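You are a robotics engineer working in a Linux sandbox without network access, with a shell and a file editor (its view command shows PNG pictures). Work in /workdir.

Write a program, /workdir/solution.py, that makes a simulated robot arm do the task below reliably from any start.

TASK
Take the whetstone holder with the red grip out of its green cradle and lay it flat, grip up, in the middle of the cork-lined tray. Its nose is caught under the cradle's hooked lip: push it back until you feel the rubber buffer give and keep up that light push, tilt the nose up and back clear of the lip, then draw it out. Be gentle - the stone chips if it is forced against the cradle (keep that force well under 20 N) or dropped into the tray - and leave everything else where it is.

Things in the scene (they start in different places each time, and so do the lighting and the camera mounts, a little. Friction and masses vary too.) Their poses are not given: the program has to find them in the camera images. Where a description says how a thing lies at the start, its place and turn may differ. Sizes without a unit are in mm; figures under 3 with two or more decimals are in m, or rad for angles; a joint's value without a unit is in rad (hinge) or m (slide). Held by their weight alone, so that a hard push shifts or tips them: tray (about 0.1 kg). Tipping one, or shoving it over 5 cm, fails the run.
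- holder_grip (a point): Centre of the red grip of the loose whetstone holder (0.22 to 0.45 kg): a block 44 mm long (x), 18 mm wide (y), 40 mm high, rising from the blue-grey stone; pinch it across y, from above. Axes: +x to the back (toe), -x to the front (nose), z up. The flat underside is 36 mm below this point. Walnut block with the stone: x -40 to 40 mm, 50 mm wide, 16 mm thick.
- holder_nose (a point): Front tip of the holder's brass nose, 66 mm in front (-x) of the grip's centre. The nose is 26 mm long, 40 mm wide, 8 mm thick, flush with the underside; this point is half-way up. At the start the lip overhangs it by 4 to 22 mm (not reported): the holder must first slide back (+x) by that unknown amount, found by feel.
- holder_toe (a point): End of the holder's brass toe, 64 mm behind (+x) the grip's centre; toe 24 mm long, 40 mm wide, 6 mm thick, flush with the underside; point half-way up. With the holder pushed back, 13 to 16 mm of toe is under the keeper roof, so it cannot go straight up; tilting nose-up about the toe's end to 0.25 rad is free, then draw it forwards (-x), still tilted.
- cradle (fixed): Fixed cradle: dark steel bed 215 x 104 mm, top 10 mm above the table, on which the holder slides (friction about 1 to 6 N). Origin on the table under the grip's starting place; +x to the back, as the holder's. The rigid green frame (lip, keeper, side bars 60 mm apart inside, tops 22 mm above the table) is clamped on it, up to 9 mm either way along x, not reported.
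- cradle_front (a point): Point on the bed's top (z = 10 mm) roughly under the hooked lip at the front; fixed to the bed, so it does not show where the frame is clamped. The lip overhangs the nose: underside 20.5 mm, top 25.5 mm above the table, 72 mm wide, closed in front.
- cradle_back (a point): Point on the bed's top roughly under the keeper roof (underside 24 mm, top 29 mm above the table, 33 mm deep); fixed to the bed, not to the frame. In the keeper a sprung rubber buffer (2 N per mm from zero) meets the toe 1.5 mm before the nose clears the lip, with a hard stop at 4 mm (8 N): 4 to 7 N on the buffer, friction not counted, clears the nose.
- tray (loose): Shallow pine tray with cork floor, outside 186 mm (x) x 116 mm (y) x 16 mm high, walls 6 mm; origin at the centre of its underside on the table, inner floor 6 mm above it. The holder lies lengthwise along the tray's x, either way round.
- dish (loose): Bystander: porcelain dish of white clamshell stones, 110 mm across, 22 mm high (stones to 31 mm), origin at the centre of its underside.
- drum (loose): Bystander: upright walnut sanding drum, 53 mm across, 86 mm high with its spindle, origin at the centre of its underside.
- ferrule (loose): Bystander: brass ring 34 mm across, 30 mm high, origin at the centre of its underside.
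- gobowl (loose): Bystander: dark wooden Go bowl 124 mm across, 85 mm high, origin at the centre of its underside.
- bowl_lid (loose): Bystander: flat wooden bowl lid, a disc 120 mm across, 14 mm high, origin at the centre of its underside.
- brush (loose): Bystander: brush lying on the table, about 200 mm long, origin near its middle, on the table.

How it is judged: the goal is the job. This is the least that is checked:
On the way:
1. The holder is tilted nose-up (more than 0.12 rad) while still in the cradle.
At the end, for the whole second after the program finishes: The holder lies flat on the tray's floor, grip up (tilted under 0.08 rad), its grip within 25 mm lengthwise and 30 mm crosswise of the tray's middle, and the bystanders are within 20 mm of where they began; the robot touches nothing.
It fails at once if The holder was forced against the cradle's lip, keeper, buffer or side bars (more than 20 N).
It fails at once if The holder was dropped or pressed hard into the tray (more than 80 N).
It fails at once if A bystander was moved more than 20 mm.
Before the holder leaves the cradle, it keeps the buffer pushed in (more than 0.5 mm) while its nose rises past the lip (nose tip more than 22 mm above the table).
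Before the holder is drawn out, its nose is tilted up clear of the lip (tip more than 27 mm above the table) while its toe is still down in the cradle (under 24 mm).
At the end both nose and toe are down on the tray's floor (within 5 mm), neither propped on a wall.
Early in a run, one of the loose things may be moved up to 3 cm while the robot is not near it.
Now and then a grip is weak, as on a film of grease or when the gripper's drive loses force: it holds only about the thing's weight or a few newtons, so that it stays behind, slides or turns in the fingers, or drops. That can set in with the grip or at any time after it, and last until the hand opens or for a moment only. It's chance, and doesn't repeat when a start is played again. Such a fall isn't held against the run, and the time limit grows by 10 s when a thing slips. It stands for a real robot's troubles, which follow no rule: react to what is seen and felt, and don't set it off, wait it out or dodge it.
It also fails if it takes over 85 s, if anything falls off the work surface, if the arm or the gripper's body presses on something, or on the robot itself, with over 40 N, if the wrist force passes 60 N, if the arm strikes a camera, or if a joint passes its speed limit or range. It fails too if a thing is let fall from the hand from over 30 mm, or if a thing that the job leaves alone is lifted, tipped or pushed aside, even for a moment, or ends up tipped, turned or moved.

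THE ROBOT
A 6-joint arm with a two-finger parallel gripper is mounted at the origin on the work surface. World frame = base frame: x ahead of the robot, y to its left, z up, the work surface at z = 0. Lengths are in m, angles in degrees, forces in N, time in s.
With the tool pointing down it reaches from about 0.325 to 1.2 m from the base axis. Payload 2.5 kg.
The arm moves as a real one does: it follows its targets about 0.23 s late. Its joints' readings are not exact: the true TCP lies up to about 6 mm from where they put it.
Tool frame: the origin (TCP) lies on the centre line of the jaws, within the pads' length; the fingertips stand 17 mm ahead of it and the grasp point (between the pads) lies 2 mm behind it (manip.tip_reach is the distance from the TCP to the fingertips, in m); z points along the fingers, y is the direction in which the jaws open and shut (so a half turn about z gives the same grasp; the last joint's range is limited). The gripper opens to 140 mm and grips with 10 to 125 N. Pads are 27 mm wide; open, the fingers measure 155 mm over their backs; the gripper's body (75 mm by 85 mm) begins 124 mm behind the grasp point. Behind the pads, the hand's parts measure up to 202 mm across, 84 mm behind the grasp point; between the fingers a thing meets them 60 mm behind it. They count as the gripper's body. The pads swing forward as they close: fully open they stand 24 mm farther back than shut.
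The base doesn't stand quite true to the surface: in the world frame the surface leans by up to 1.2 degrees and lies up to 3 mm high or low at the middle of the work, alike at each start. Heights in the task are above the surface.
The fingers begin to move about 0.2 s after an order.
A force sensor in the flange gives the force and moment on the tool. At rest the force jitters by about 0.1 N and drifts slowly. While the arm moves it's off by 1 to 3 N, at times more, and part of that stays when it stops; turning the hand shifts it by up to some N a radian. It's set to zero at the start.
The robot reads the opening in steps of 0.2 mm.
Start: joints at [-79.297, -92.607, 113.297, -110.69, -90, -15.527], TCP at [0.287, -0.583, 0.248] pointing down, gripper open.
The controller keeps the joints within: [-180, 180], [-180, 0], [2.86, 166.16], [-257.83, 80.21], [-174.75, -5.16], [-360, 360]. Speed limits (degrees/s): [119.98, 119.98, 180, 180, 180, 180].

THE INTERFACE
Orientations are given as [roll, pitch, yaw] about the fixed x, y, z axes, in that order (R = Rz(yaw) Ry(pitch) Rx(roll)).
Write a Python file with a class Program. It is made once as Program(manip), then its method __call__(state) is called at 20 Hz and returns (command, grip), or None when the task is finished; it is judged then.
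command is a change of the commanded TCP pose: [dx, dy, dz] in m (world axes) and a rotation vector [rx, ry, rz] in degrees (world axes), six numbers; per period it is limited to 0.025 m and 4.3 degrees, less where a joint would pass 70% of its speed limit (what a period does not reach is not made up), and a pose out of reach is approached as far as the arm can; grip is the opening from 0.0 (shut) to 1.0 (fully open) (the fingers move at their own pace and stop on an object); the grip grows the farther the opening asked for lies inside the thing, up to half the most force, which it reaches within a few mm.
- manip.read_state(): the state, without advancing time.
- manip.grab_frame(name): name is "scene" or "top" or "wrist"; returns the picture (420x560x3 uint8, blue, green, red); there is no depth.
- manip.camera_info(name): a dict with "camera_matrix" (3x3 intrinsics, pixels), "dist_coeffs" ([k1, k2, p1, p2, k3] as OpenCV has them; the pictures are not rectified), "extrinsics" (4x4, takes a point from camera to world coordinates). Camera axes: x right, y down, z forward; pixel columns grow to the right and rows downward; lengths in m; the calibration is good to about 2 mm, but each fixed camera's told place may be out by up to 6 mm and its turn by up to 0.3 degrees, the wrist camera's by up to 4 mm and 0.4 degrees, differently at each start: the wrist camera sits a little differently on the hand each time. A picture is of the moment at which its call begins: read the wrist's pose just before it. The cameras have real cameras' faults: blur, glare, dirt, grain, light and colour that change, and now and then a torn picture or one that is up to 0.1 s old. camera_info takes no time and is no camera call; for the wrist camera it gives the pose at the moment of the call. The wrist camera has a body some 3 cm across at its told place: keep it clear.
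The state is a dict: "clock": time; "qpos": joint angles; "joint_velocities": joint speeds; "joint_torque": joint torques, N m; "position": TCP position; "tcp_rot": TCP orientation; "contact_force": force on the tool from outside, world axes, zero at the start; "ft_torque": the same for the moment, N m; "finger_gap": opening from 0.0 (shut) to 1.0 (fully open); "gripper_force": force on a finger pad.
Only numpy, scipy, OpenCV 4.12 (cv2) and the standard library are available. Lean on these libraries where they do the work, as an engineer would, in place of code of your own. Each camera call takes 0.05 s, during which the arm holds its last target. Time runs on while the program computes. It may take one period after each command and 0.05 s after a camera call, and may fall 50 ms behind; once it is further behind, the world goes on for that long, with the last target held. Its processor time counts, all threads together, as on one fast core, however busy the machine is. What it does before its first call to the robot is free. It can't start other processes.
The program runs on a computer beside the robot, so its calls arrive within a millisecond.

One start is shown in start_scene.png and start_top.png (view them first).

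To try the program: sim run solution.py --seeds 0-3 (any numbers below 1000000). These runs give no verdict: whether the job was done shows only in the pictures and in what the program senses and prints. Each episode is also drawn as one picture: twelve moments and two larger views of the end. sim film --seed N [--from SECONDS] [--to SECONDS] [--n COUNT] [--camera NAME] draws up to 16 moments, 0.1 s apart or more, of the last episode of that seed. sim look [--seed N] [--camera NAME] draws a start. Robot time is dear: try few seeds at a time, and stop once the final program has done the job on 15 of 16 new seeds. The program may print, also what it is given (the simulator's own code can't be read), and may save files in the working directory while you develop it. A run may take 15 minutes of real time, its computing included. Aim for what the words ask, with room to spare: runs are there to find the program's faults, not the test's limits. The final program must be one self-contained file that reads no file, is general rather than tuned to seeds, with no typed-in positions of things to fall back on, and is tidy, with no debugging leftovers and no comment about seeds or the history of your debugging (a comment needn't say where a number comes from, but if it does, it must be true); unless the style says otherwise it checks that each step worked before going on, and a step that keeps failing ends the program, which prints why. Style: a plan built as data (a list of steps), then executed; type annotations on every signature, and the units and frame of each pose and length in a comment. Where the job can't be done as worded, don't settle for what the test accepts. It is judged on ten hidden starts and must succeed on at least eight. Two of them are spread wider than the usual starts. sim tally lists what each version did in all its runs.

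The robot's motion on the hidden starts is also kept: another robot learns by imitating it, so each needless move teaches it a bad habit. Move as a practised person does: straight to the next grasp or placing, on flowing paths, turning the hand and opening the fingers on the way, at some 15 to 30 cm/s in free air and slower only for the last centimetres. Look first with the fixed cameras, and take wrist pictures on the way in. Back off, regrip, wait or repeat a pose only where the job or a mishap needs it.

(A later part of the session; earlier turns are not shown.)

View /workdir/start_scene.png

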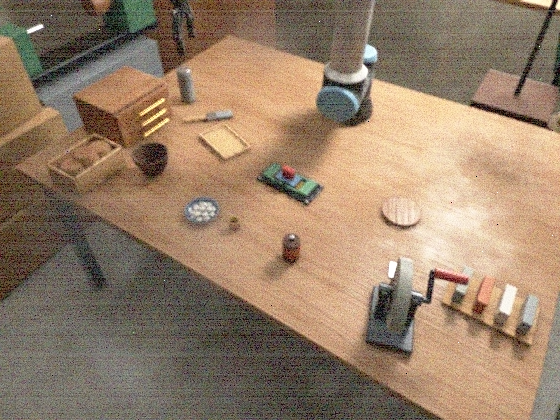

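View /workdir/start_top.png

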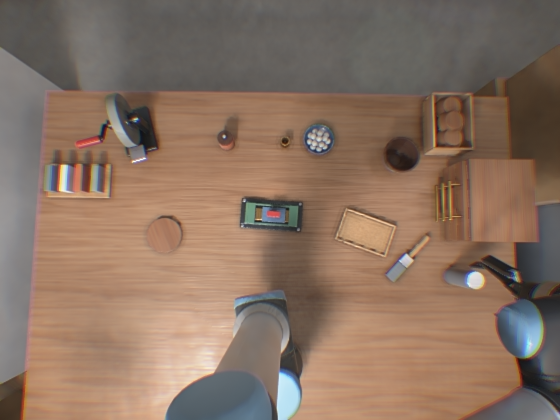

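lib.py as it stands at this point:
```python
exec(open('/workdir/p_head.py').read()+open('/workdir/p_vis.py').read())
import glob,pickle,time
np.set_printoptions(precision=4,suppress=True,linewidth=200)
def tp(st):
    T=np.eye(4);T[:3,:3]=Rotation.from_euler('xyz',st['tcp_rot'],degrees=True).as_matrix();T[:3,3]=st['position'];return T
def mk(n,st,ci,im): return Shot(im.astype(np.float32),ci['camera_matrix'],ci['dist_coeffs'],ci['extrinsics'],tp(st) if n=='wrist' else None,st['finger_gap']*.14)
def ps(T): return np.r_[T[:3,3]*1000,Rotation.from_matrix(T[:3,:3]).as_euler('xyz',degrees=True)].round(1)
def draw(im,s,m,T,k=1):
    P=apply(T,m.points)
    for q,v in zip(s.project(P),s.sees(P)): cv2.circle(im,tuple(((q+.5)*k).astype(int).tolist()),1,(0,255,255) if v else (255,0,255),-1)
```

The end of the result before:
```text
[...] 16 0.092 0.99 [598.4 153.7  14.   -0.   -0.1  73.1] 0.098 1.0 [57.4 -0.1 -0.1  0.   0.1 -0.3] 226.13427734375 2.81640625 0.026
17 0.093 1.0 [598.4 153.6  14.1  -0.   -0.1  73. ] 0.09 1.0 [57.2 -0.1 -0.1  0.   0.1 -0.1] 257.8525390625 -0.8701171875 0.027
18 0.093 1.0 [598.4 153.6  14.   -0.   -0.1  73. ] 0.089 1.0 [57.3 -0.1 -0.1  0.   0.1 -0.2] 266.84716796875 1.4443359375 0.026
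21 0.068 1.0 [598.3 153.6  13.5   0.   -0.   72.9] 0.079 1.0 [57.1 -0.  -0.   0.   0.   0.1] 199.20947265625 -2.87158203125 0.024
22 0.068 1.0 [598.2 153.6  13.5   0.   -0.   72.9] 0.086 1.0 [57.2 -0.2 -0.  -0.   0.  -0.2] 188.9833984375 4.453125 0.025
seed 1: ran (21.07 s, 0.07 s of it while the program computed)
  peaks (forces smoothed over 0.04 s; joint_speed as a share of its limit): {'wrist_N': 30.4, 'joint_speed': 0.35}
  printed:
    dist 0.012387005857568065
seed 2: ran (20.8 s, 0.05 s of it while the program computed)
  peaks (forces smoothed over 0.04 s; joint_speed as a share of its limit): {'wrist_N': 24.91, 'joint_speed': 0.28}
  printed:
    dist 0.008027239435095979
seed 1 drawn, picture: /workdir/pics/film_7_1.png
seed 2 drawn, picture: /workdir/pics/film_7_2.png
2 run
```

```bash
cd /workdir; cat > t4.py <<'E'
from lib import *
o=[]
for f in sorted(glob.glob('d/b_*')):
    sh,log,F,H=pickle.load(open(f,'rb')); G=None
    for ph,st,sent in log:
        if ph=='settle' and G is None: G=sent
        if G is None or ph in('over',): continue
        R=H[:3,:3].T
        print(ph,f"{st['clock']:.2f}",(R@(sent[:3,3]-G[:3,3])*1e3).round(1),(R@(st['position']-G[:3,3])*1e3).round(2),(R@st['contact_force']).round(1),(R@st['ft_torque']).round(2),round(st['finger_gap']*140,1),round(st['gripper_force']))
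    o.append(np.hstack([x[3][:,140:460] for x in sh[4:] if x[0]=='wrist']))
cv2.imwrite('m.png',np.vstack(o))
E
python3 t4.py > o.txt; wc o.txt; head -n 290 o.txt
```

View /workdir/m.png

```text
  477  8140 43818 o.txt
settle 5.20 [0. 0. 0.] [-0.02  0.03  7.03] [-1.9  1.1 -1.1] [ 0.   -0.04  0.06] 50.0 0
settle 5.25 [0. 0. 0.] [-0.04  0.07  4.81] [-1.8  0.9 -0.2] [-0.01 -0.03  0.02] 50.0 0
settle 5.30 [0. 0. 0.] [-0.04  0.08  3.2 ] [-1.4  1.4 -0.8] [-0.02 -0.03  0.02] 50.0 0
settle 5.35 [0. 0. 0.] [-0.04  0.08  2.1 ] [-1.9  1.6  0.3] [-0.   -0.03  0.03] 50.0 0
settle 5.40 [0. 0. 0.] [-0.03  0.06  1.36] [-1.7  1.6  0.5] [ 0.   -0.04  0.02] 50.0 0
settle 5.45 [0. 0. 0.] [-0.02  0.05  0.88] [-2.   1.1  0.2] [-0.01 -0.02  0.03] 50.0 0
settle 5.50 [0. 0. 0.] [-0.02  0.03  0.57] [-2.2  1.7  0.3] [-0.01 -0.02  0.03] 50.0 0
settle 5.55 [0. 0. 0.] [-0.01  0.02  0.37] [-2.3  1.4  0.3] [-0.02 -0.03  0.03] 50.0 0
close 5.60 [0. 0. 0.] [-0.01  0.02  0.23] [-1.7  1.4  0.3] [ 0.   -0.03  0.02] 50.0 0
close 5.70 [0. 0. 0.] [-0.    0.01  0.1 ] [-2.   1.1  0.9] [-0.   -0.05  0.02] 50.0 0
close 5.75 [0. 0. 0.] [-0.    0.    0.06] [-2.4  1.2  0.7] [-0.   -0.04  0.04] 50.0 0
close 5.80 [0. 0. 0.] [-0.    0.    0.04] [-2.2  1.1  0.8] [ 0.   -0.02  0.03] 50.0 0
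close 5.85 [0. 0. 0.] [-0.    0.    0.03] [-2.4  1.3  0.7] [ 0.01 -0.04  0.02] 50.0 0
close 5.90 [0. 0. 0.] [-0.    0.    0.02] [-1.8  1.5  0.7] [-0.01 -0.02  0.04] 40.1 0
close 5.95 [0. 0. 0.] [-0.    0.    0.01] [-1.9  1.6  0.7] [ 0.   -0.03  0.03] 27.7 0
close 6.00 [0. 0. 0.] [ 0.02 -0.03  0.06] [-8.4 10.6 34.1] [ 2.06  2.22 -0.06] 16.1 52
close 6.05 [0. 0. 0.] [ 0.13 -0.36  0.36] [-1.2  0.8  3.4] [-0.35 -0.08  0.02] 15.8 63
close 6.10 [0. 0. 0.] [ 0.14 -0.37  0.36] [-1.   0.8  4.2] [-0.16 -0.06  0.02] 15.8 63
close 6.15 [0. 0. 0.] [ 0.14 -0.37  0.36] [-1.   1.   4.2] [-0.17 -0.07  0.03] 15.8 63
close 6.20 [0. 0. 0.] [ 0.14 -0.37  0.36] [-1.   0.6  4.1] [-0.15 -0.06  0.02] 15.8 63
close 6.25 [0. 0. 0.] [ 0.14 -0.37  0.36] [-1.4  0.8  3.9] [-0.15 -0.07  0.02] 15.8 63
close 6.30 [0. 0. 0.] [ 0.14 -0.37  0.36] [-1.2  0.7  3.9] [-0.15 -0.06  0.  ] 15.8 63
close 6.35 [0. 0. 0.] [ 0.14 -0.37  0.36] [-1.   1.1  4.4] [-0.15 -0.05  0.02] 15.8 63
close 6.40 [0. 0. 0.] [ 0.14 -0.37  0.36] [-1.5  1.2  4.3] [-0.16 -0.04  0.01] 15.8 63
close 6.45 [0. 0. 0.] [ 0.14 -0.37  0.36] [-1.4  1.   4.4] [-0.15 -0.07  0.04] 15.8 63
close 6.50 [0. 0. 0.] [ 0.14 -0.37  0.36] [-1.5  1.   3.8] [-0.16 -0.05  0.02] 15.8 63
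close 6.55 [0. 0. 0.] [ 0.14 -0.37  0.36] [-1.1  0.7  4.1] [-0.16 -0.06  0.03] 15.8 63
close 6.60 [0. 0. 0.] [ 0.14 -0.37  0.36] [-1.6  1.2  4.1] [-0.16 -0.04  0.03] 15.8 63
lift 6.65 [0. 0. 0.] [ 0.14 -0.37  0.36] [-1.4  0.8  4. ] [-0.16 -0.06  0.02] 15.8 63
lift 6.75 [0.  0.  0.2] [ 0.14 -0.37  0.36] [-1.2  0.9  4.2] [-0.17 -0.05  0.02] 15.8 63
lift 6.80 [0.  0.  0.6] [ 0.14 -0.37  0.36] [-1.2  0.7  3.9] [-0.17 -0.06  0.03] 15.8 63
lift 6.85 [0. 0. 1.] [ 0.14 -0.37  0.37] [-1.3  0.3  3.6] [-0.3  -0.11  0.02] 15.8 63
lift 6.90 [0.  0.  1.2] [ 0.13 -0.35  0.39] [-1.   0.1  1.6] [-0.46 -0.15  0.03] 15.8 63
lift 6.95 [0.  0.  1.2] [ 0.09 -0.26  0.42] [-1.1  0.2  0. ] [-0.33 -0.07  0.02] 15.8 62
lift 7.00 [0.  0.  1.2] [ 0.03 -0.11  0.47] [-1.4  0.5 -1.3] [-0.17 -0.07  0.04] 15.8 62
lift 7.05 [0.  0.  1.2] [-0.03  0.07  0.52] [-2.   1.  -2.5] [-0.01 -0.04  0.03] 15.8 62
lift 7.10 [0.  0.  1.2] [-0.07  0.19  0.59] [-2.   1.4 -2.8] [-0.01 -0.04  0.05] 15.8 62
lift 7.15 [0.  0.  1.2] [-0.08  0.22  0.69] [-1.5  1.2 -2.3] [-0.04 -0.04  0.02] 15.8 62
lift 7.20 [0.  0.  1.2] [-0.08  0.23  0.78] [-2.1  1.2 -2.3] [-0.02 -0.04  0.04] 15.8 62
lift 7.25 [0.  0.  1.2] [-0.08  0.23  0.84] [-2.   1.7 -3. ] [-0.03 -0.05  0.04] 15.8 62
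lift 7.30 [0.  0.  1.2] [-0.08  0.23  0.89] [-1.8  1.4 -2.5] [-0.02 -0.07  0.04] 15.8 62
lift 7.35 [0.  0.  1.2] [-0.08  0.23  0.92] [-1.7  1.6 -2.5] [-0.04 -0.05  0.04] 15.8 62
push 7.40 [0.  0.  1.2] [-0.08  0.23  0.93] [-1.9  1.7 -2.4] [-0.04 -0.05  0.04] 15.8 62
push 7.45 [0.1 0.  1.2] [-0.08  0.23  0.94] [-1.8  1.6 -2.7] [-0.02 -0.04  0.03] 15.8 62
push 7.50 [0.4 0.  1.2] [-0.08  0.23  0.95] [-1.9  1.6 -2.4] [-0.02 -0.06  0.04] 15.8 62
push 7.55 [ 0.9 -0.   1.2] [-0.08  0.23  0.96] [-1.7  1.5 -2.5] [-0.04 -0.03  0.02] 15.8 62
push 7.60 [ 1.6 -0.   1.2] [-0.04  0.23  0.96] [-1.7  1.7 -2.4] [-0.03 -0.04  0.02] 15.8 62
push 7.65 [2.4 0.  1.2] [0.05 0.24 0.96] [-2.2  1.7 -2.8] [-0.02 -0.05  0.02] 15.8 62
push 7.70 [3.3 0.  1.2] [0.24 0.24 0.96] [-1.6  1.3 -3.2] [-0.04 -0.02  0.03] 15.8 62
push 7.75 [4.2 0.  1.2] [0.56 0.24 0.96] [-2.   1.3 -3.5] [-0.05 -0.02  0.02] 15.8 62
push 7.80 [4.9 0.  1.2] [1.01 0.24 0.96] [-1.9  1.5 -3.1] [-0.04 -0.06  0.04] 15.8 62
push 7.85 [5.5 0.  1.2] [1.59 0.23 0.96] [-2.2  1.5 -3.3] [-0.04 -0.03  0.03] 15.8 62
push 7.90 [5.8 0.  1.2] [2.25 0.23 0.97] [-2.8  1.7 -3.4] [-0.04 -0.05  0.03] 15.8 62
push 7.95 [6.  0.  1.2] [2.95 0.23 0.97] [-2.7  1.1 -2.7] [-0.04 -0.08  0.03] 15.8 62
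push 8.00 [6.  0.  1.2] [3.64 0.23 0.97] [-2.4  0.2 -2.5] [-0.02 -0.07  0.04] 15.8 62
push 8.05 [6.  0.  1.2] [4.25 0.23 0.97] [-1.6  0.4 -2.5] [-0.02 -0.08  0.03] 15.8 62
creep 8.10 [ 6.2 -0.   1.2] [4.75 0.23 0.97] [-2.1  0.3 -1.7] [-0.03 -0.07  0.03] 15.8 62
creep 8.15 [6.4 0.  1.2] [5.13 0.23 0.97] [-2.   0.4 -2.4] [-0.04 -0.07  0.02] 15.8 62
creep 8.20 [6.6 0.  1.2] [5.4  0.23 0.97] [-1.9  0.6 -2.5] [-0.04 -0.05  0.03] 15.8 62
creep 8.25 [ 6.8 -0.   1.2] [5.63 0.23 0.96] [-1.9  1.3 -2.7] [-0.03 -0.05  0.03] 15.8 62
creep 8.30 [ 7.  -0.   1.2] [5.84 0.23 0.96] [-1.8  1.2 -2.7] [-0.04 -0.05  0.02] 15.8 62
creep 8.35 [7.2 0.  1.2] [6.04 0.23 0.96] [-1.9  0.8 -2.6] [-0.04 -0.06  0.03] 15.8 62
creep 8.40 [ 7.4 -0.   1.2] [6.24 0.23 0.96] [-1.9  0.7 -2.9] [-0.05 -0.06  0.03] 15.8 62
creep 8.45 [ 7.6 -0.   1.2] [6.44 0.23 0.96] [-2.1  0.1 -3.2] [-0.03 -0.04  0.03] 15.8 62
creep 8.50 [7.8 0.  1.2] [6.63 0.23 0.96] [-2.2  0.1 -3.2] [-0.02 -0.05  0.04] 15.8 62
creep 8.55 [8.  0.  1.2] [6.84 0.23 0.96] [-2.3  0.4 -3.4] [-0.04 -0.06  0.05] 15.8 62
creep 8.60 [ 8.2 -0.   1.2] [7.03 0.23 0.96] [-2.5  0.3 -3.3] [-0.03 -0.03  0.05] 15.8 62
creep 8.65 [8.4 0.  1.2] [7.23 0.23 0.97] [-2.6  0.2 -3.1] [-0.03 -0.05  0.04] 15.8 62
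creep 8.70 [8.6 0.  1.2] [7.43 0.23 0.97] [-2.6  0.5 -3.1] [-0.03 -0.05  0.05] 15.8 62
creep 8.75 [ 8.8 -0.   1.2] [7.62 0.23 0.96] [-3.   0.5 -3.4] [-0.01  0.08  0.05] 15.8 62
creep 8.80 [ 9.  -0.   1.2] [7.8  0.23 0.96] [-3.5  0.2 -3. ] [-0.02  0.21  0.05] 15.8 62
creep 8.85 [9.2 0.  1.2] [7.98 0.22 0.96] [-3.4  0.4 -2.5] [0.02 0.31 0.05] 15.8 62
creep 8.90 [9.4 0.  1.2] [8.16 0.22 0.97] [-3.5 -0.1 -2.7] [0.01 0.42 0.06] 15.8 62
creep 8.95 [ 9.6 -0.   1.2] [8.34 0.21 0.97] [-3.9  0.2 -2.8] [0.03 0.53 0.06] 15.8 62
creep 9.00 [9.8 0.  1.2] [8.52 0.21 0.97] [-4.2  0.2 -2.4] [0.01 0.65 0.06] 15.8 62
creep 9.05 [10.   0.   1.2] [8.69 0.21 0.96] [-4.8  0.1 -2.1] [0.04 0.78 0.09] 15.8 62
creep 9.10 [10.2 -0.   1.2] [8.87 0.2  0.96] [-4.6  0.5 -1.9] [0.04 0.89 0.07] 15.8 62
creep 9.15 [10.4 -0.   1.2] [9.05 0.2  0.96] [-5.7  0.2 -2.1] [0.04 1.   0.08] 15.8 62
creep 9.20 [10.6  0.   1.2] [9.23 0.2  0.96] [-5.7  0.8 -1.9] [0.04 1.11 0.1 ] 15.8 62
creep 9.25 [10.8 -0.   1.2] [9.4  0.2  0.96] [-6.1  0.4 -1.8] [0.06 1.22 0.13] 15.8 62
creep 9.30 [11.  -0.   1.2] [9.58 0.19 0.96] [-6.7  0.7 -1.7] [0.07 1.33 0.1 ] 15.8 62
creep 9.35 [11.2  0.   1.2] [9.76 0.19 0.96] [-6.4  0.5 -1.2] [0.09 1.46 0.11] 15.8 62
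creep 9.40 [11.4  0.   1.2] [9.93 0.19 0.95] [-6.9  1.1 -0.9] [0.09 1.59 0.09] 15.8 62
creep 9.45 [11.6 -0.   1.2] [10.11  0.19  0.96] [-7.5  1.2 -1. ] [0.13 1.67 0.13] 15.8 62
creep 9.50 [11.8  0.   1.2] [10.29  0.18  0.96] [-7.8  0.9 -0.6] [0.13 1.81 0.11] 15.8 62
creep 9.55 [12.   0.   1.2] [10.47  0.18  0.96] [-8.3  1.5 -0.2] [0.16 1.9  0.13] 15.8 62
creep 9.60 [12.2 -0.   1.2] [10.65  0.18  0.96] [-8.9  1.4  0. ] [0.18 2.01 0.13] 15.8 62
creep 9.65 [12.4 -0.   1.2] [10.83  0.17  0.96] [-9.1  1.3  0.7] [0.22 2.14 0.11] 15.8 62
creep 9.70 [12.6  0.   1.2] [11.01  0.17  0.96] [-9.1  1.4  0.8] [0.23 2.25 0.11] 15.8 62
rest 9.75 [12.6  0.   1.2] [11.18  0.17  0.96] [-9.4  1.5  1.3] [0.26 2.36 0.13] 15.8 63
rest 9.80 [12.6  0.   1.2] [11.36  0.17  0.96] [-9.8  1.5  1.1] [0.26 2.51 0.12] 15.8 63
rest 9.85 [12.6  0.   1.2] [11.53  0.16  0.96] [-10.    1.8   1.1] [0.27 2.58 0.13] 15.8 63
rest 9.90 [12.6  0.   1.2] [11.67  0.16  0.96] [-10.1   1.9   0.9] [0.27 2.67 0.14] 15.8 63
rest 9.95 [12.6  0.   1.2] [11.77  0.16  0.96] [-10.2   2.    0.7] [0.32 2.74 0.15] 15.8 63
rest 10.00 [12.6  0.   1.2] [11.83  0.16  0.96] [-11.2   1.9   1.4] [0.31 2.98 0.16] 15.8 63
rest 10.05 [12.6  0.   1.2] [11.85  0.15  0.96] [-11.8   1.7   1.8] [0.34 3.13 0.16] 15.8 63
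rest 10.10 [12.6  0.   1.2] [11.86  0.15  0.96] [-11.7   2.2   1.3] [0.35 3.21 0.15] 15.8 63
rest 10.15 [12.5  0.   1.2] [11.87  0.14  0.96] [-12.1   1.9   1.6] [0.38 3.26 0.14] 15.8 63
rest 10.20 [11.8  0.   1.2] [11.88  0.14  0.96] [-12.2   2.    2. ] [0.38 3.29 0.15] 15.8 63
rest 10.25 [11.2 -0.   1.2] [11.87  0.14  0.97] [-12.3   1.9   1.4] [0.37 3.29 0.14] 15.8 63
rest 10.30 [11.  -0.   1.2] [11.8   0.12  0.97] [-11.6   1.6   1.2] [0.33 3.06 0.15] 15.8 63
rest 10.35 [11.  -0.   1.2] [11.69  0.11  0.97] [-10.3   1.8   0.5] [0.21 2.68 0.13] 15.8 63
rest 10.40 [11.  -0.   1.2] [11.48  0.11  0.98] [-10.    1.7   0.4] [0.16 2.56 0.11] 15.8 63
rest 10.45 [11.  -0.   1.2] [11.23  0.12  0.98] [-9.5  1.2 -0. ] [0.13 2.42 0.1 ] 15.8 63
rest 10.50 [11.  -0.   1.2] [11.02  0.13  0.98] [-9.3  1.4 -0.2] [0.07 2.28 0.12] 15.8 63
rest 10.55 [11.  -0.   1.2] [10.86  0.13  0.98] [-8.7  1.2 -0.4] [0.06 2.2  0.1 ] 15.8 63
rest 10.60 [11.  -0.   1.2] [10.76  0.13  0.98] [-9.   1.4 -0.3] [0.05 2.13 0.09] 15.8 62
tilt 10.65 [11.1  0.   1.2] [10.68  0.13  0.98] [-8.5  0.9 -0.5] [0.04 2.11 0.11] 15.8 62
tilt 10.75 [11.1 -0.   1.4] [10.6   0.13  0.98] [-8.1  0.7 -1. ] [-0.    2.04  0.09] 15.8 62
tilt 10.80 [11.3 -0.   1.6] [10.58  0.13  0.98] [-8.3  0.8 -0.2] [0.02 2.04 0.11] 15.8 62
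tilt 10.85 [11.4 -0.   1.9] [10.62  0.17  0.99] [-8.5  0.6 -0.6] [0.02 2.   0.09] 15.8 62
tilt 10.90 [11.6  0.   2.2] [10.62  0.17  1.03] [-8.3  0.7 -0.3] [0.08 1.97 0.11] 15.8 62
tilt 10.95 [11.9 -0.   2.7] [10.63  0.21  1.09] [-8.5  0.8 -0.5] [0.17 1.96 0.11] 15.8 62
tilt 11.00 [12.2 -0.   3.1] [10.69  0.2   1.22] [-8.4  0.8 -0.6] [0.2  1.94 0.11] 15.8 62
tilt 11.05 [12.5 -0.   3.6] [10.8   0.21  1.41] [-8.   1.  -0.3] [0.2  1.92 0.12] 15.8 62
tilt 11.10 [12.9 -0.   4.2] [10.94  0.21  1.66] [-7.9  1.4 -0.2] [0.21 1.92 0.12] 15.8 62
tilt 11.15 [13.2 -0.   4.8] [11.13  0.22  1.97] [-7.4  1.5 -0.8] [0.22 1.91 0.08] 15.8 62
tilt 11.20 [13.6 -0.   5.4] [11.35  0.22  2.33] [-7.4  1.5  0.4] [0.22 1.9  0.1 ] 15.8 62
tilt 11.25 [14.1 -0.   6. ] [11.61  0.22  2.75] [-7.9  2.4 -0.3] [0.21 1.88 0.1 ] 15.8 62
tilt 11.30 [14.5  0.   6.7] [11.9   0.23  3.21] [-7.5  1.6  0.4] [0.23 1.88 0.08] 15.8 62
tilt 11.35 [15.   0.   7.3] [12.22  0.23  3.72] [-8.3  1.6 -0.7] [0.2  1.86 0.08] 15.8 62
tilt 11.40 [15.5 -0.   8. ] [12.58  0.24  4.25] [-8.   1.5 -0. ] [0.2  1.84 0.1 ] 15.8 62
tilt 11.45 [16.  -0.   8.7] [12.96  0.24  4.82] [-8.4  1.7 -0.4] [0.19 1.82 0.09] 15.8 62
tilt 11.50 [16.4  0.   9.3] [13.37  0.24  5.42] [-8.6  1.3 -0.9] [0.19 1.81 0.08] 15.8 62
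tilt 11.55 [16.9 -0.   9.9] [13.79  0.25  6.03] [-7.8  1.5 -0.4] [0.18 1.79 0.1 ] 15.8 62
tilt 11.60 [17.4 -0.  10.5] [14.23  0.26  6.65] [-7.5  1.8 -1.1] [0.17 1.79 0.06] 15.8 62
tilt 11.65 [17.9  0.  11.1] [14.68  0.26  7.28] [-8.4  1.  -0.9] [0.16 1.78 0.06] 15.8 62
tilt 11.70 [18.3 -0.  11.6] [15.14  0.27  7.9 ] [-8.2  1.1 -0.8] [0.15 1.74 0.07] 15.8 62
tilt 11.75 [18.8 -0.  12.1] [15.61  0.27  8.52] [-7.2  0.3 -0.3] [0.15 1.75 0.04] 15.8 62
tilt 11.80 [19.2 -0.  12.6] [16.08  0.28  9.13] [-7.4  1.4  0.1] [0.15 1.72 0.05] 15.8 62
tilt 11.85 [19.5 -0.  13. ] [16.54  0.29  9.72] [-8.   0.3 -0.7] [0.13 1.71 0.05] 15.8 62
tilt 11.90 [19.8 -0.  13.4] [17.    0.29 10.29] [-8.1  1.1 -0.5] [0.1  1.69 0.06] 15.8 62
tilt 11.95 [20.1  0.  13.7] [17.44  0.3  10.83] [-7.8  0.7 -0. ] [0.11 1.65 0.05] 15.8 62
tilt 12.00 [20.3 -0.  13.9] [17.86  0.3  11.34] [-8.1  0.3 -1. ] [0.1  1.62 0.05] 15.8 62
tilt 12.05 [20.5 -0.  14.1] [18.25  0.31 11.81] [-8.   0.2 -1.8] [0.07 1.63 0.04] 15.8 62
tilt 12.10 [20.6 -0.  14.2] [18.62  0.31 12.23] [-7.6  0.9 -2.5] [0.04 1.61 0.05] 15.8 62
tilt 12.15 [20.6 -0.  14.3] [18.94  0.32 12.61] [-6.8  1.  -2.2] [0.06 1.6  0.03] 15.8 62
tilt 12.20 [20.6 -0.  14.3] [19.23  0.32 12.94] [-8.   0.7 -2.2] [0.04 1.58 0.03] 15.8 62
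tilt 12.25 [20.6 -0.  14.3] [19.47  0.32 13.2 ] [-7.6  0.4 -2.4] [0.03 1.57 0.06] 15.8 62
tilt 12.30 [20.6 -0.  14.3] [19.65  0.33 13.41] [-7.6  0.5 -2. ] [0.04 1.57 0.05] 15.8 62
tilt 12.35 [20.6 -0.  14.3] [19.78  0.33 13.56] [-8.  -0.1 -2.2] [0.01 1.57 0.06] 15.8 62
tilt 12.40 [20.6 -0.  14.3] [19.87  0.34 13.66] [-7.9  0.4 -1.9] [0.01 1.54 0.04] 15.8 62
tilt 12.45 [20.6 -0.  14.3] [19.92  0.34 13.73] [-8.   0.4 -2.4] [0.01 1.55 0.04] 15.8 62
tilt 12.50 [20.6 -0.  14.3] [19.96  0.34 13.78] [-8.5  0.2 -2.7] [0.01 1.53 0.04] 15.8 62
tilt 12.55 [20.6 -0.  14.3] [19.99  0.31 13.82] [-8.4  0.2 -2.6] [-0.03  1.53  0.05] 15.8 62
draw 12.60 [20.6 -0.  14.3] [20.    0.32 13.84] [-8.5  0.4 -2.8] [-0.1   1.51  0.07] 15.8 62
draw 12.80 [20.3 -0.  14.3] [20.01  0.32 13.87] [-7.9  0.2 -2.6] [-0.08  1.51  0.07] 15.8 62
draw 12.85 [19.6 -0.  14.3] [20.01  0.32 13.88] [-8.3  0.6 -2.2] [-0.08  1.5   0.05] 15.8 62
draw 12.90 [18.4  0.  14.3] [19.99  0.31 13.88] [-8.1  0.5 -2.5] [-0.06  1.48  0.07] 15.8 62
draw 12.95 [16.5  0.  14.3] [19.87  0.28 13.88] [-8.3 -0.1 -2.5] [-0.1   1.41  0.07] 15.8 62
draw 13.00 [14.1 -0.  14.3] [19.67  0.29 13.88] [-7.6 -0.1 -3. ] [-0.13  1.26  0.05] 15.8 62
draw 13.05 [11.2  0.  14.3] [19.23  0.29 13.89] [-5.7 -0.2 -3.4] [-0.17  0.92  0.04] 15.8 62
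draw 13.10 [ 8.1 -0.  14.3] [18.48  0.29 13.89] [-4.7 -0.2 -3.6] [-0.19  0.37  0.08] 15.8 62
draw 13.15 [ 5.1 -0.  14.3] [17.34  0.3  13.89] [-3.1  0.2 -3.2] [-0.1  -0.35  0.06] 15.8 62
draw 13.20 [ 2.2  0.  14.3] [15.83  0.26 13.95] [-1.4  1.  -3.1] [-0.03 -0.86  0.05] 15.8 62
draw 13.25 [-0.2 -0.  14.3] [13.84  0.19 14.02] [-0.4  1.3 -1.6] [-0.02 -0.85  0.04] 15.8 62
draw 13.30 [-2.1 -0.  14.3] [11.48  0.18 14.05] [-0.6  1.3 -2.2] [-0.01 -0.84  0.03] 15.8 62
draw 13.35 [-3.3  0.  14.3] [ 8.92  0.18 14.05] [-1.7  0.4 -3.8] [-0.01 -0.8   0.03] 15.8 62
draw 13.40 [-4.   0.  14.3] [ 6.35  0.18 14.05] [-2.3  0.6 -2.4] [-0.01 -0.79  0.04] 15.8 62
draw 13.45 [-4.3  0.  14.3] [ 3.93  0.18 14.05] [-2.2  1.7 -2.5] [-0.04 -0.75  0.03] 15.8 62
draw 13.50 [-4.4  0.  14.3] [ 1.78  0.19 14.05] [-1.7  0.7 -2.3] [-0.03 -0.75  0.05] 15.8 62
draw 13.55 [-4.4  0.  14.3] [ 0.    0.2  14.05] [-1.6  1.3 -2.9] [-0.03 -0.76  0.04] 15.8 62
draw 13.60 [-4.4  0.  14.3] [-1.37  0.2  14.04] [-2.1  0.8 -2.8] [-0.04 -0.74  0.02] 15.8 62
draw 13.65 [-4.4  0.  14.3] [-2.37  0.21 14.05] [-0.9 -0.2 -2.5] [-0.03 -0.76  0.02] 15.8 62
draw 13.70 [-4.4  0.  14.3] [-3.07  0.21 14.05] [-1.7 -0.  -3.2] [-0.04 -0.77  0.03] 15.8 62
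up 13.75 [-4.4  0.  14.3] [-3.54  0.21 14.05] [-1.1  0.3 -3.1] [-0.04 -0.77  0.04] 15.8 62
up 13.80 [-4.4  0.  14.6] [-3.85  0.21 14.05] [-1.4  0.1 -3.3] [-0.04 -0.78  0.03] 15.8 62
up 13.85 [-4.4  0.  15.5] [-4.05  0.21 14.05] [-1.8 -0.1 -3.1] [-0.03 -0.79  0.04] 15.8 62
up 13.90 [-4.4  0.  17. ] [-4.18  0.22 14.07] [-1.  -0.4 -3.2] [-0.04 -0.79  0.04] 15.8 62
up 13.95 [-4.4  0.  19.2] [-4.28  0.23 14.16] [-1.3  0.  -3.5] [-0.03 -0.79  0.02] 15.8 62
up 14.00 [-4.4  0.  22.1] [-4.35  0.26 14.42] [-1.8  0.3 -3.7] [-0.03 -0.8   0.04] 15.8 62
up 14.05 [-4.4  0.  25.6] [-4.4   0.29 14.98] [-1.  -0.  -3.3] [-0.03 -0.8   0.02] 15.8 62
up 14.10 [-4.4  0.  29.3] [-4.42  0.29 15.98] [-1.4 -0.3 -3.2] [-0.02 -0.81  0.02] 15.8 62
up 14.15 [-4.4  0.  33. ] [-4.45  0.31 17.46] [-1.3 -0.3 -2.8] [-0.01 -0.81  0.04] 15.8 62
up 14.20 [-4.4  0.  36.4] [-4.46  0.3  19.48] [-1.8  0.8 -2.9] [-0.03 -0.8   0.04] 15.8 62
up 14.25 [-4.4  0.  39.3] [-4.46  0.29 21.98] [-1.7  0.5 -3.2] [-0.03 -0.82  0.04] 15.8 62
up 14.30 [-4.4  0.  41.5] [-4.44  0.26 24.86] [-0.2  0.6 -2.5] [-0.03 -0.82  0.04] 15.8 62
up 14.35 [-4.4  0.  43.1] [-4.43  0.22 27.95] [-2.5  0.9 -3.1] [-0.03 -0.8   0.04] 15.8 62
up 14.40 [-4.4  0.  43.9] [-4.4   0.18 31.06] [-2.   0.1 -2.8] [-0.03 -0.81  0.04] 15.8 62
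up 14.45 [-4.4  0.  44.2] [-4.38  0.14 34.  ] [-1.7  0.7 -2.8] [-0.05 -0.8   0.05] 15.8 62
up 14.50 [-4.4  0.  44.3] [-4.37  0.11 36.61] [-2.3  0.6 -2.7] [-0.04 -0.8   0.05] 15.8 62
down 16.70 [-38.2 124.3  -5.3] [-38.34 124.54  -4.09] [-1.9  0.9 -2.9] [-0.03 -0.06  0.02] 15.8 62
down 16.75 [-38.2 124.3  -5.6] [-38.33 124.52  -4.49] [-2.6  0.8 -3. ] [-0.03 -0.05  0.05] 15.8 62
down 16.80 [-38.2 124.3  -5.9] [-38.32 124.51  -4.75] [-2.6  0.9 -3.1] [-0.03 -0.05  0.03] 15.8 62
down 16.85 [-38.2 124.3  -6.2] [-38.31 124.49  -4.97] [-2.7  0.6 -3. ] [-0.04 -0.04  0.03] 15.8 62
down 16.90 [-38.2 124.3  -6.5] [-38.31 124.49  -5.2 ] [-2.8  0.9 -2.3] [-0.02 -0.06  0.05] 15.8 62
down 16.95 [-38.2 124.3  -6.8] [-38.31 124.48  -5.45] [-2.8  0.6 -2.9] [-0.04 -0.05  0.06] 15.8 62
down 17.00 [-38.2 124.3  -7.1] [-38.31 124.48  -5.71] [-2.8  0.3 -3.5] [-0.05 -0.06  0.05] 15.8 62
down 17.05 [-38.2 124.3  -7.4] [-38.31 124.48  -5.99] [-2.5  0.7 -3.3] [-0.04 -0.06  0.04] 15.8 62
down 17.10 [-38.2 124.3  -7.7] [-38.31 124.48  -6.27] [-1.8  0.8 -3.4] [-0.03 -0.05  0.05] 15.8 62
down 17.15 [-38.2 124.3  -8. ] [-38.31 124.48  -6.56] [-2.   1.3 -3.4] [-0.06 -0.04  0.04] 15.8 62
down 17.20 [-38.2 124.3  -8.3] [-38.31 124.48  -6.85] [-2.2  1.  -3.5] [-0.05 -0.05  0.05] 15.8 62
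down 17.25 [-38.2 124.3  -8.6] [-38.31 124.48  -7.15] [-2.1  0.7 -3.5] [-0.04 -0.07  0.05] 15.8 62
down 17.30 [-38.2 124.3  -8.9] [-38.31 124.48  -7.44] [-2.1  1.  -3.3] [-0.03 -0.05  0.04] 15.8 62
down 17.35 [-38.2 124.3  -9.2] [-38.31 124.48  -7.74] [-1.4  1.1 -2.9] [-0.03 -0.06  0.03] 15.8 62
down 17.40 [-38.2 124.3  -9.5] [-38.31 124.48  -8.04] [-1.9  1.3 -3.4] [-0.03 -0.04  0.02] 15.8 62
down 17.45 [-38.2 124.3  -9.8] [-38.31 124.48  -8.34] [-1.7  0.8 -3.8] [-0.03 -0.04  0.03] 15.8 62
down 17.50 [-38.2 124.3 -10.1] [-38.31 124.48  -8.64] [-2.1  0.2 -3.9] [-0.03 -0.05  0.03] 15.8 62
down 17.55 [-38.2 124.3 -10.4] [-38.31 124.48  -8.94] [-1.9  0.9 -3.5] [-0.04 -0.06  0.05] 15.8 62
down 17.60 [-38.2 124.3 -10.7] [-38.31 124.49  -9.24] [-2.2  0.2 -2.9] [-0.04 -0.05  0.03] 15.8 62
down 17.65 [-38.2 124.3 -11. ] [-38.31 124.48  -9.53] [-2.2  0.2 -3.1] [-0.02 -0.05  0.04] 15.8 62
down 17.70 [-38.2 124.3 -11.3] [-38.31 124.49  -9.84] [-2.2  0.4 -3.6] [-0.04 -0.05  0.02] 15.8 62
down 17.75 [-38.2 124.3 -11.6] [-38.31 124.48 -10.14] [-1.9  0.9 -3.7] [-0.05 -0.06  0.03] 15.8 62
down 17.80 [-38.2 124.3 -11.9] [-38.31 124.48 -10.43] [-2.3  0.9 -2.7] [-0.02 -0.06  0.03] 15.8 62
down 17.85 [-38.2 124.3 -12.2] [-38.31 124.48 -10.73] [-2.2  0.7 -2.7] [-0.03 -0.05  0.04] 15.8 62
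down 17.90 [-38.2 124.3 -12.5] [-38.31 124.48 -11.03] [-2.   1.3 -2.9] [-0.04 -0.05  0.03] 15.8 62
down 17.95 [-38.2 124.3 -12.8] [-38.31 124.48 -11.33] [-2.4  1.1 -3. ] [-0.05 -0.06  0.05] 15.8 62
down 18.00 [-38.2 124.3 -13.1] [-38.31 124.48 -11.63] [-2.   0.5 -2.9] [-0.04 -0.06  0.02] 15.8 62
down 18.05 [-38.2 124.3 -13.4] [-38.31 124.48 -11.93] [-2.   0.4 -2.4] [-0.02 -0.06  0.04] 15.8 62
down 18.10 [-38.2 124.3 -13.7] [-38.31 124.49 -12.24] [-1.6  0.8 -2.7] [-0.04 -0.06  0.03] 15.8 62
down 18.15 [-38.2 124.3 -14. ] [-38.31 124.48 -12.53] [-1.8  0.7 -2.9] [-0.01 -0.03  0.01] 15.8 62
down 18.20 [-38.2 124.3 -14.3] [-38.31 124.48 -12.83] [-1.7  0.7 -1.9] [-0.02 -0.04  0.02] 15.8 62
stop 18.25 [-38.2 124.3 -14.3] [-38.29 124.43 -13.08] [-2.1  2.8  6.7] [ 0.66  0.25 -0.02] 15.8 63
stop 18.30 [-38.2 124.3 -14.3] [-38.18 124.17 -13.13] [-2.4  4.3 10.9] [ 0.98  0.4  -0.01] 15.8 63
stop 18.35 [-38.2 124.3 -14.3] [-38.09 123.93 -13.19] [-3.2  5.  15.2] [ 1.32  0.61 -0.02] 15.8 64
stop 18.40 [-38.2 124.3 -14.3] [-38.01 123.74 -13.22] [-3.3  6.3 18.2] [ 1.57  0.71 -0.01] 15.8 64
stop 18.45 [-38.2 124.3 -14.3] [-37.96 123.59 -13.25] [-3.6  6.9 20.5] [ 1.72  0.8  -0.03] 15.8 64
stop 18.50 [-38.2 124.3 -14.3] [-37.92 123.49 -13.26] [-3.3  7.8 21.5] [ 1.83  0.86 -0.01] 15.8 64
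stop 18.55 [-38.2 124.3 -14.3] [-37.89 123.42 -13.27] [-3.7  8.  22. ] [ 1.91  0.9  -0.04] 15.8 65
stop 18.60 [-38.2 124.3 -14.3] [-37.87 123.37 -13.28] [-3.8  7.8 22.5] [ 1.95  0.92 -0.02] 15.8 65
stop 18.65 [-38.2 124.3 -14.3] [-37.86 123.34 -13.28] [-3.9  7.9 23.4] [ 1.96  0.94 -0.04] 15.8 65
stop 18.70 [-38.2 124.3 -14.3] [-37.85 123.32 -13.28] [-4.5  7.8 23.5] [ 1.98  0.94 -0.05] 15.8 65
open 18.75 [-38.2 124.3 -14.3] [-37.85 123.31 -13.28] [-4.4  7.8 23.5] [ 2.01  0.95 -0.04] 15.8 65
open 18.80 [-38.2 124.3 -14.3] [-37.84 123.3  -13.29] [-4.1  7.9 23.8] [ 2.    0.98 -0.02] 15.8 65
open 18.85 [-38.2 124.3 -14.3] [-37.84 123.3  -13.29] [-4.3  8.  24. ] [ 2.05  0.97 -0.04] 15.8 65
open 18.90 [-38.2 124.3 -14.3] [-37.84 123.3  -13.29] [-4.1  8.3 24. ] [ 2.08  0.98 -0.03] 15.8 65
open 18.95 [-38.2 124.3 -14.3] [-37.84 123.3  -13.29] [-3.8  8.3 24. ] [ 2.08  1.   -0.04] 15.8 65
open 19.00 [-38.2 124.3 -14.3] [-38.02 123.72 -13.73] [-1.5  1.3 -0.7] [ 0.03 -0.02  0.03] 25.8 0
open 19.05 [-38.2 124.3 -14.3] [-38.17 124.13 -14.12] [-2.1  1.5 -0.4] [ 0.02 -0.02  0.04] 38.3 0
open 19.10 [-38.2 124.3 -14.3] [-38.21 124.23 -14.24] [-2.   1.4 -0.1] [-0.01 -0.03  0.04] 49.0 0
open 19.15 [-38.2 124.3 -14.3] [-38.22 124.25 -14.28] [-2.   1.3 -0. ] [-0.02 -0.03  0.03] 50.0 0
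open 19.20 [-38.2 124.3 -14.3] [-38.22 124.25 -14.29] [-1.9  1.4 -0. ] [-0.03 -0.03  0.03] 50.0 0
open 19.25 [-38.2 124.3 -14.3] [-38.22 124.25 -14.3 ] [-1.8  1.4 -0.2] [-0.01 -0.03  0.03] 50.0 0
open 19.30 [-38.2 124.3 -14.3] [-38.22 124.25 -14.3 ] [-1.7  1.1 -0.1] [-0.02 -0.02  0.04] 50.0 0
open 19.35 [-38.2 124.3 -14.3] [-38.22 124.26 -14.3 ] [-2.1  1.2 -0.1] [-0.01 -0.04  0.03] 50.0 0
open 19.40 [-38.2 124.3 -14.3] [-38.22 124.26 -14.3 ] [-1.9  1.   0.1] [-0.   -0.03  0.04] 50.0 0
open 19.45 [-38.2 124.3 -14.3] [-38.22 124.25 -14.3 ] [-1.7  1.   0. ] [-0.01 -0.04  0.02] 50.0 0
settle 5.33 [0. 0. 0.] [-0.   0.   7.1] [0.2 1.8 0.5] [-0.   -0.   -0.01] 50.0 0
settle 5.38 [0. 0. 0.] [-0.    0.06  4.84] [-0.3  1.4 -0.8] [ 0.01 -0.01 -0.02] 50.0 0
settle 5.42 [0. 0. 0.] [-0.    0.08  3.22] [-0.6  1.3 -0.5] [ 0.    0.01 -0.01] 50.0 0
settle 5.47 [0. 0. 0.] [-0.    0.08  2.12] [-0.3  1.5 -0.1] [-0.01 -0.01 -0.02] 50.0 0
settle 5.53 [0. 0. 0.] [-0.    0.07  1.37] [-0.3  0.8  0.4] [-0.   -0.01 -0.  ] 50.0 0
settle 5.58 [0. 0. 0.] [-0.    0.05  0.89] [-0.3  1.   0.3] [ 0.01 -0.   -0.01] 50.0 0
settle 5.62 [0. 0. 0.] [0.   0.04 0.57] [0.2 1.7 0.2] [ 0.03 -0.   -0.02] 50.0 0
settle 5.67 [0. 0. 0.] [-0.    0.02  0.37] [0.4 1.3 0.3] [ 0.    0.   -0.03] 50.0 0
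close 5.72 [0. 0. 0.] [0.   0.02 0.24] [0.1 1.7 0.4] [-0.02  0.01 -0.03] 50.0 0
close 5.83 [0. 0. 0.] [0.   0.01 0.1 ] [-0.7  1.5  0.7] [-0.    0.   -0.02] 50.0 0
close 5.88 [0. 0. 0.] [0.   0.01 0.06] [-0.4  1.9  0.4] [ 0.   -0.01 -0.02] 50.0 0
close 5.92 [0. 0. 0.] [0.   0.01 0.04] [0.  1.8 0.2] [ 0.02 -0.01 -0.04] 50.0 0
close 5.97 [0. 0. 0.] [ 0.   -0.    0.03] [0.2 1.9 0.5] [ 0.    0.01 -0.03] 50.0 0
close 6.03 [0. 0. 0.] [ 0.   -0.    0.02] [-0.1  1.9 -0. ] [-0.01 -0.01 -0.02] 40.1 0
close 6.08 [0. 0. 0.] [ 0.   -0.    0.01] [-0.   1.9  0.6] [ 0.02  0.   -0.03] 27.7 0
close 6.12 [0. 0. 0.] [-0.   -0.04  0.04] [ 0.8 11.  38.2] [ 2.51 -0.15  0.13] 16.1 52
close 6.17 [0. 0. 0.] [-0.01 -0.44  0.35] [0.4 1.1 3.7] [-0.56  0.02 -0.04] 15.8 63
close 6.22 [0. 0. 0.] [-0.02 -0.46  0.35] [0.6 1.1 3.8] [-0.36 -0.03 -0.02] 15.8 63
close 6.28 [0. 0. 0.] [-0.02 -0.46  0.35] [0.4 1.5 4.2] [-0.35 -0.03 -0.02] 15.8 63
close 6.33 [0. 0. 0.] [-0.01 -0.46  0.35] [0.4 1.2 3.9] [-0.35 -0.03 -0.04] 15.8 63
close 6.38 [0. 0. 0.] [-0.02 -0.46  0.35] [0.8 1.6 4. ] [-0.35 -0.06 -0.03] 15.8 63
close 6.42 [0. 0. 0.] [-0.02 -0.46  0.35] [0.5 1.2 4.1] [-0.36 -0.03 -0.03] 15.8 63
close 6.47 [0. 0. 0.] [-0.02 -0.46  0.35] [0.5 1.1 4.1] [-0.36 -0.03 -0.03] 15.8 63
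close 6.53 [0. 0. 0.] [-0.02 -0.46  0.35] [0.  1.4 3.8] [-0.36 -0.03 -0.04] 15.8 63
close 6.58 [0. 0. 0.] [-0.02 -0.46  0.35] [0.7 1.8 4.2] [-0.34 -0.04 -0.02] 15.8 63
close 6.62 [0. 0. 0.] [-0.02 -0.46  0.35] [0.9 1.3 4.1] [-0.35 -0.04 -0.01] 15.8 63
close 6.67 [0. 0. 0.] [-0.02 -0.46  0.35] [0.3 1.4 3.7] [-0.34 -0.03 -0.03] 15.8 63
close 6.72 [0. 0. 0.] [-0.02 -0.46  0.35] [0.2 1.4 4.3] [-0.36 -0.03 -0.03] 15.8 63
lift 6.78 [0. 0. 0.] [-0.02 -0.46  0.35] [0.4 1.3 4.1] [-0.35 -0.04 -0.02] 15.8 63
lift 6.88 [0.  0.  0.2] [-0.02 -0.46  0.35] [0.8 1.5 3.9] [-0.34 -0.03 -0.03] 15.8 63
lift 6.92 [0.  0.  0.6] [-0.02 -0.46  0.35] [0.6 1.3 3.8] [-0.35 -0.05 -0.02] 15.8 63
lift 6.97 [0. 0. 1.] [-0.02 -0.45  0.36] [0.5 1.2 2.9] [-0.52 -0.04 -0.01] 15.8 63
lift 7.03 [0.  0.  1.2] [-0.02 -0.41  0.38] [0.5 1.  1.7] [-0.51 -0.01 -0.02] 15.8 63
lift 7.08 [0.  0.  1.2] [-0.02 -0.29  0.41] [0.1 1.1 0.3] [-0.36  0.01 -0.03] 15.8 63
lift 7.12 [0.  0.  1.2] [-0.01 -0.11  0.46] [ 0.2  1.5 -1.3] [-0.18 -0.   -0.05] 15.8 62
lift 7.17 [0.  0.  1.2] [0.   0.1  0.51] [ 0.3  1.9 -3.4] [-0.02 -0.02 -0.03] 15.8 62
lift 7.22 [0.  0.  1.2] [0.01 0.23 0.58] [-0.4  1.8 -3.4] [-0.02 -0.02 -0.03] 15.8 62
lift 7.28 [0.  0.  1.2] [0.02 0.26 0.69] [-0.4  1.7 -3.5] [-0.03 -0.01 -0.04] 15.8 62
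lift 7.33 [0.  0.  1.2] [0.01 0.27 0.78] [-0.2  1.8 -3.1] [-0.03 -0.01 -0.05] 15.8 62
lift 7.38 [0.  0.  1.2] [0.02 0.27 0.84] [ 0.   1.9 -3.1] [-0.03 -0.   -0.04] 15.8 62
lift 7.42 [0.  0.  1.2] [0.02 0.27 0.89] [-0.3  2.3 -3.2] [-0.03 -0.   -0.03] 15.8 62
lift 7.47 [0.  0.  1.2] [0.02 0.27 0.92] [-0.   2.  -2.9] [-0.02 -0.03 -0.03] 15.8 62
push 7.53 [0.  0.  1.2] [0.02 0.27 0.93] [ 0.1  2.1 -3.4] [-0.03 -0.   -0.01] 15.8 62
push 7.58 [0.1 0.  1.2] [0.02 0.28 0.95] [-0.2  1.9 -3.1] [-0.02 -0.03 -0.04] 15.8 62
push 7.62 [0.4 0.  1.2] [0.02 0.27 0.95] [ 0.2  1.7 -3.2] [-0.03 -0.02 -0.04] 15.8 62
push 7.67 [0.9 0.  1.2] [0.03 0.28 0.96] [-0.1  2.  -3.1] [-0.03 -0.01 -0.02] 15.8 62
push 7.72 [1.6 0.  1.2] [0.09 0.29 0.96] [-0.2  1.7 -3.2] [-0.01 -0.02 -0.02] 15.8 62
push 7.78 [ 2.6 -0.   1.2] [0.19 0.29 0.96] [-0.1  1.7 -2.8] [-0.03  0.01 -0.03] 15.8 62
push 7.83 [ 3.8 -0.   1.2] [0.36 0.28 0.97] [ 0.2  1.7 -2.5] [-0.02  0.   -0.03] 15.8 62
push 7.88 [ 5.  -0.   1.2] [0.69 0.28 0.97] [-0.4  1.2 -3.3] [-0.02  0.01 -0.01] 15.8 62
push 7.92 [6.3 0.  1.2] [1.18 0.27 0.97] [-0.8  2.  -3. ] [-0.03  0.02 -0.03] 15.8 62
push 7.97 [ 7.5 -0.   1.2] [1.86 0.27 0.97] [-1.   0.5 -2.7] [-0.05  0.   -0.01] 15.8 62
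push 8.03 [ 8.5 -0.   1.2] [2.7  0.27 0.97] [-0.1  1.  -3. ] [-0.04  0.02 -0.  ] 15.8 62
```

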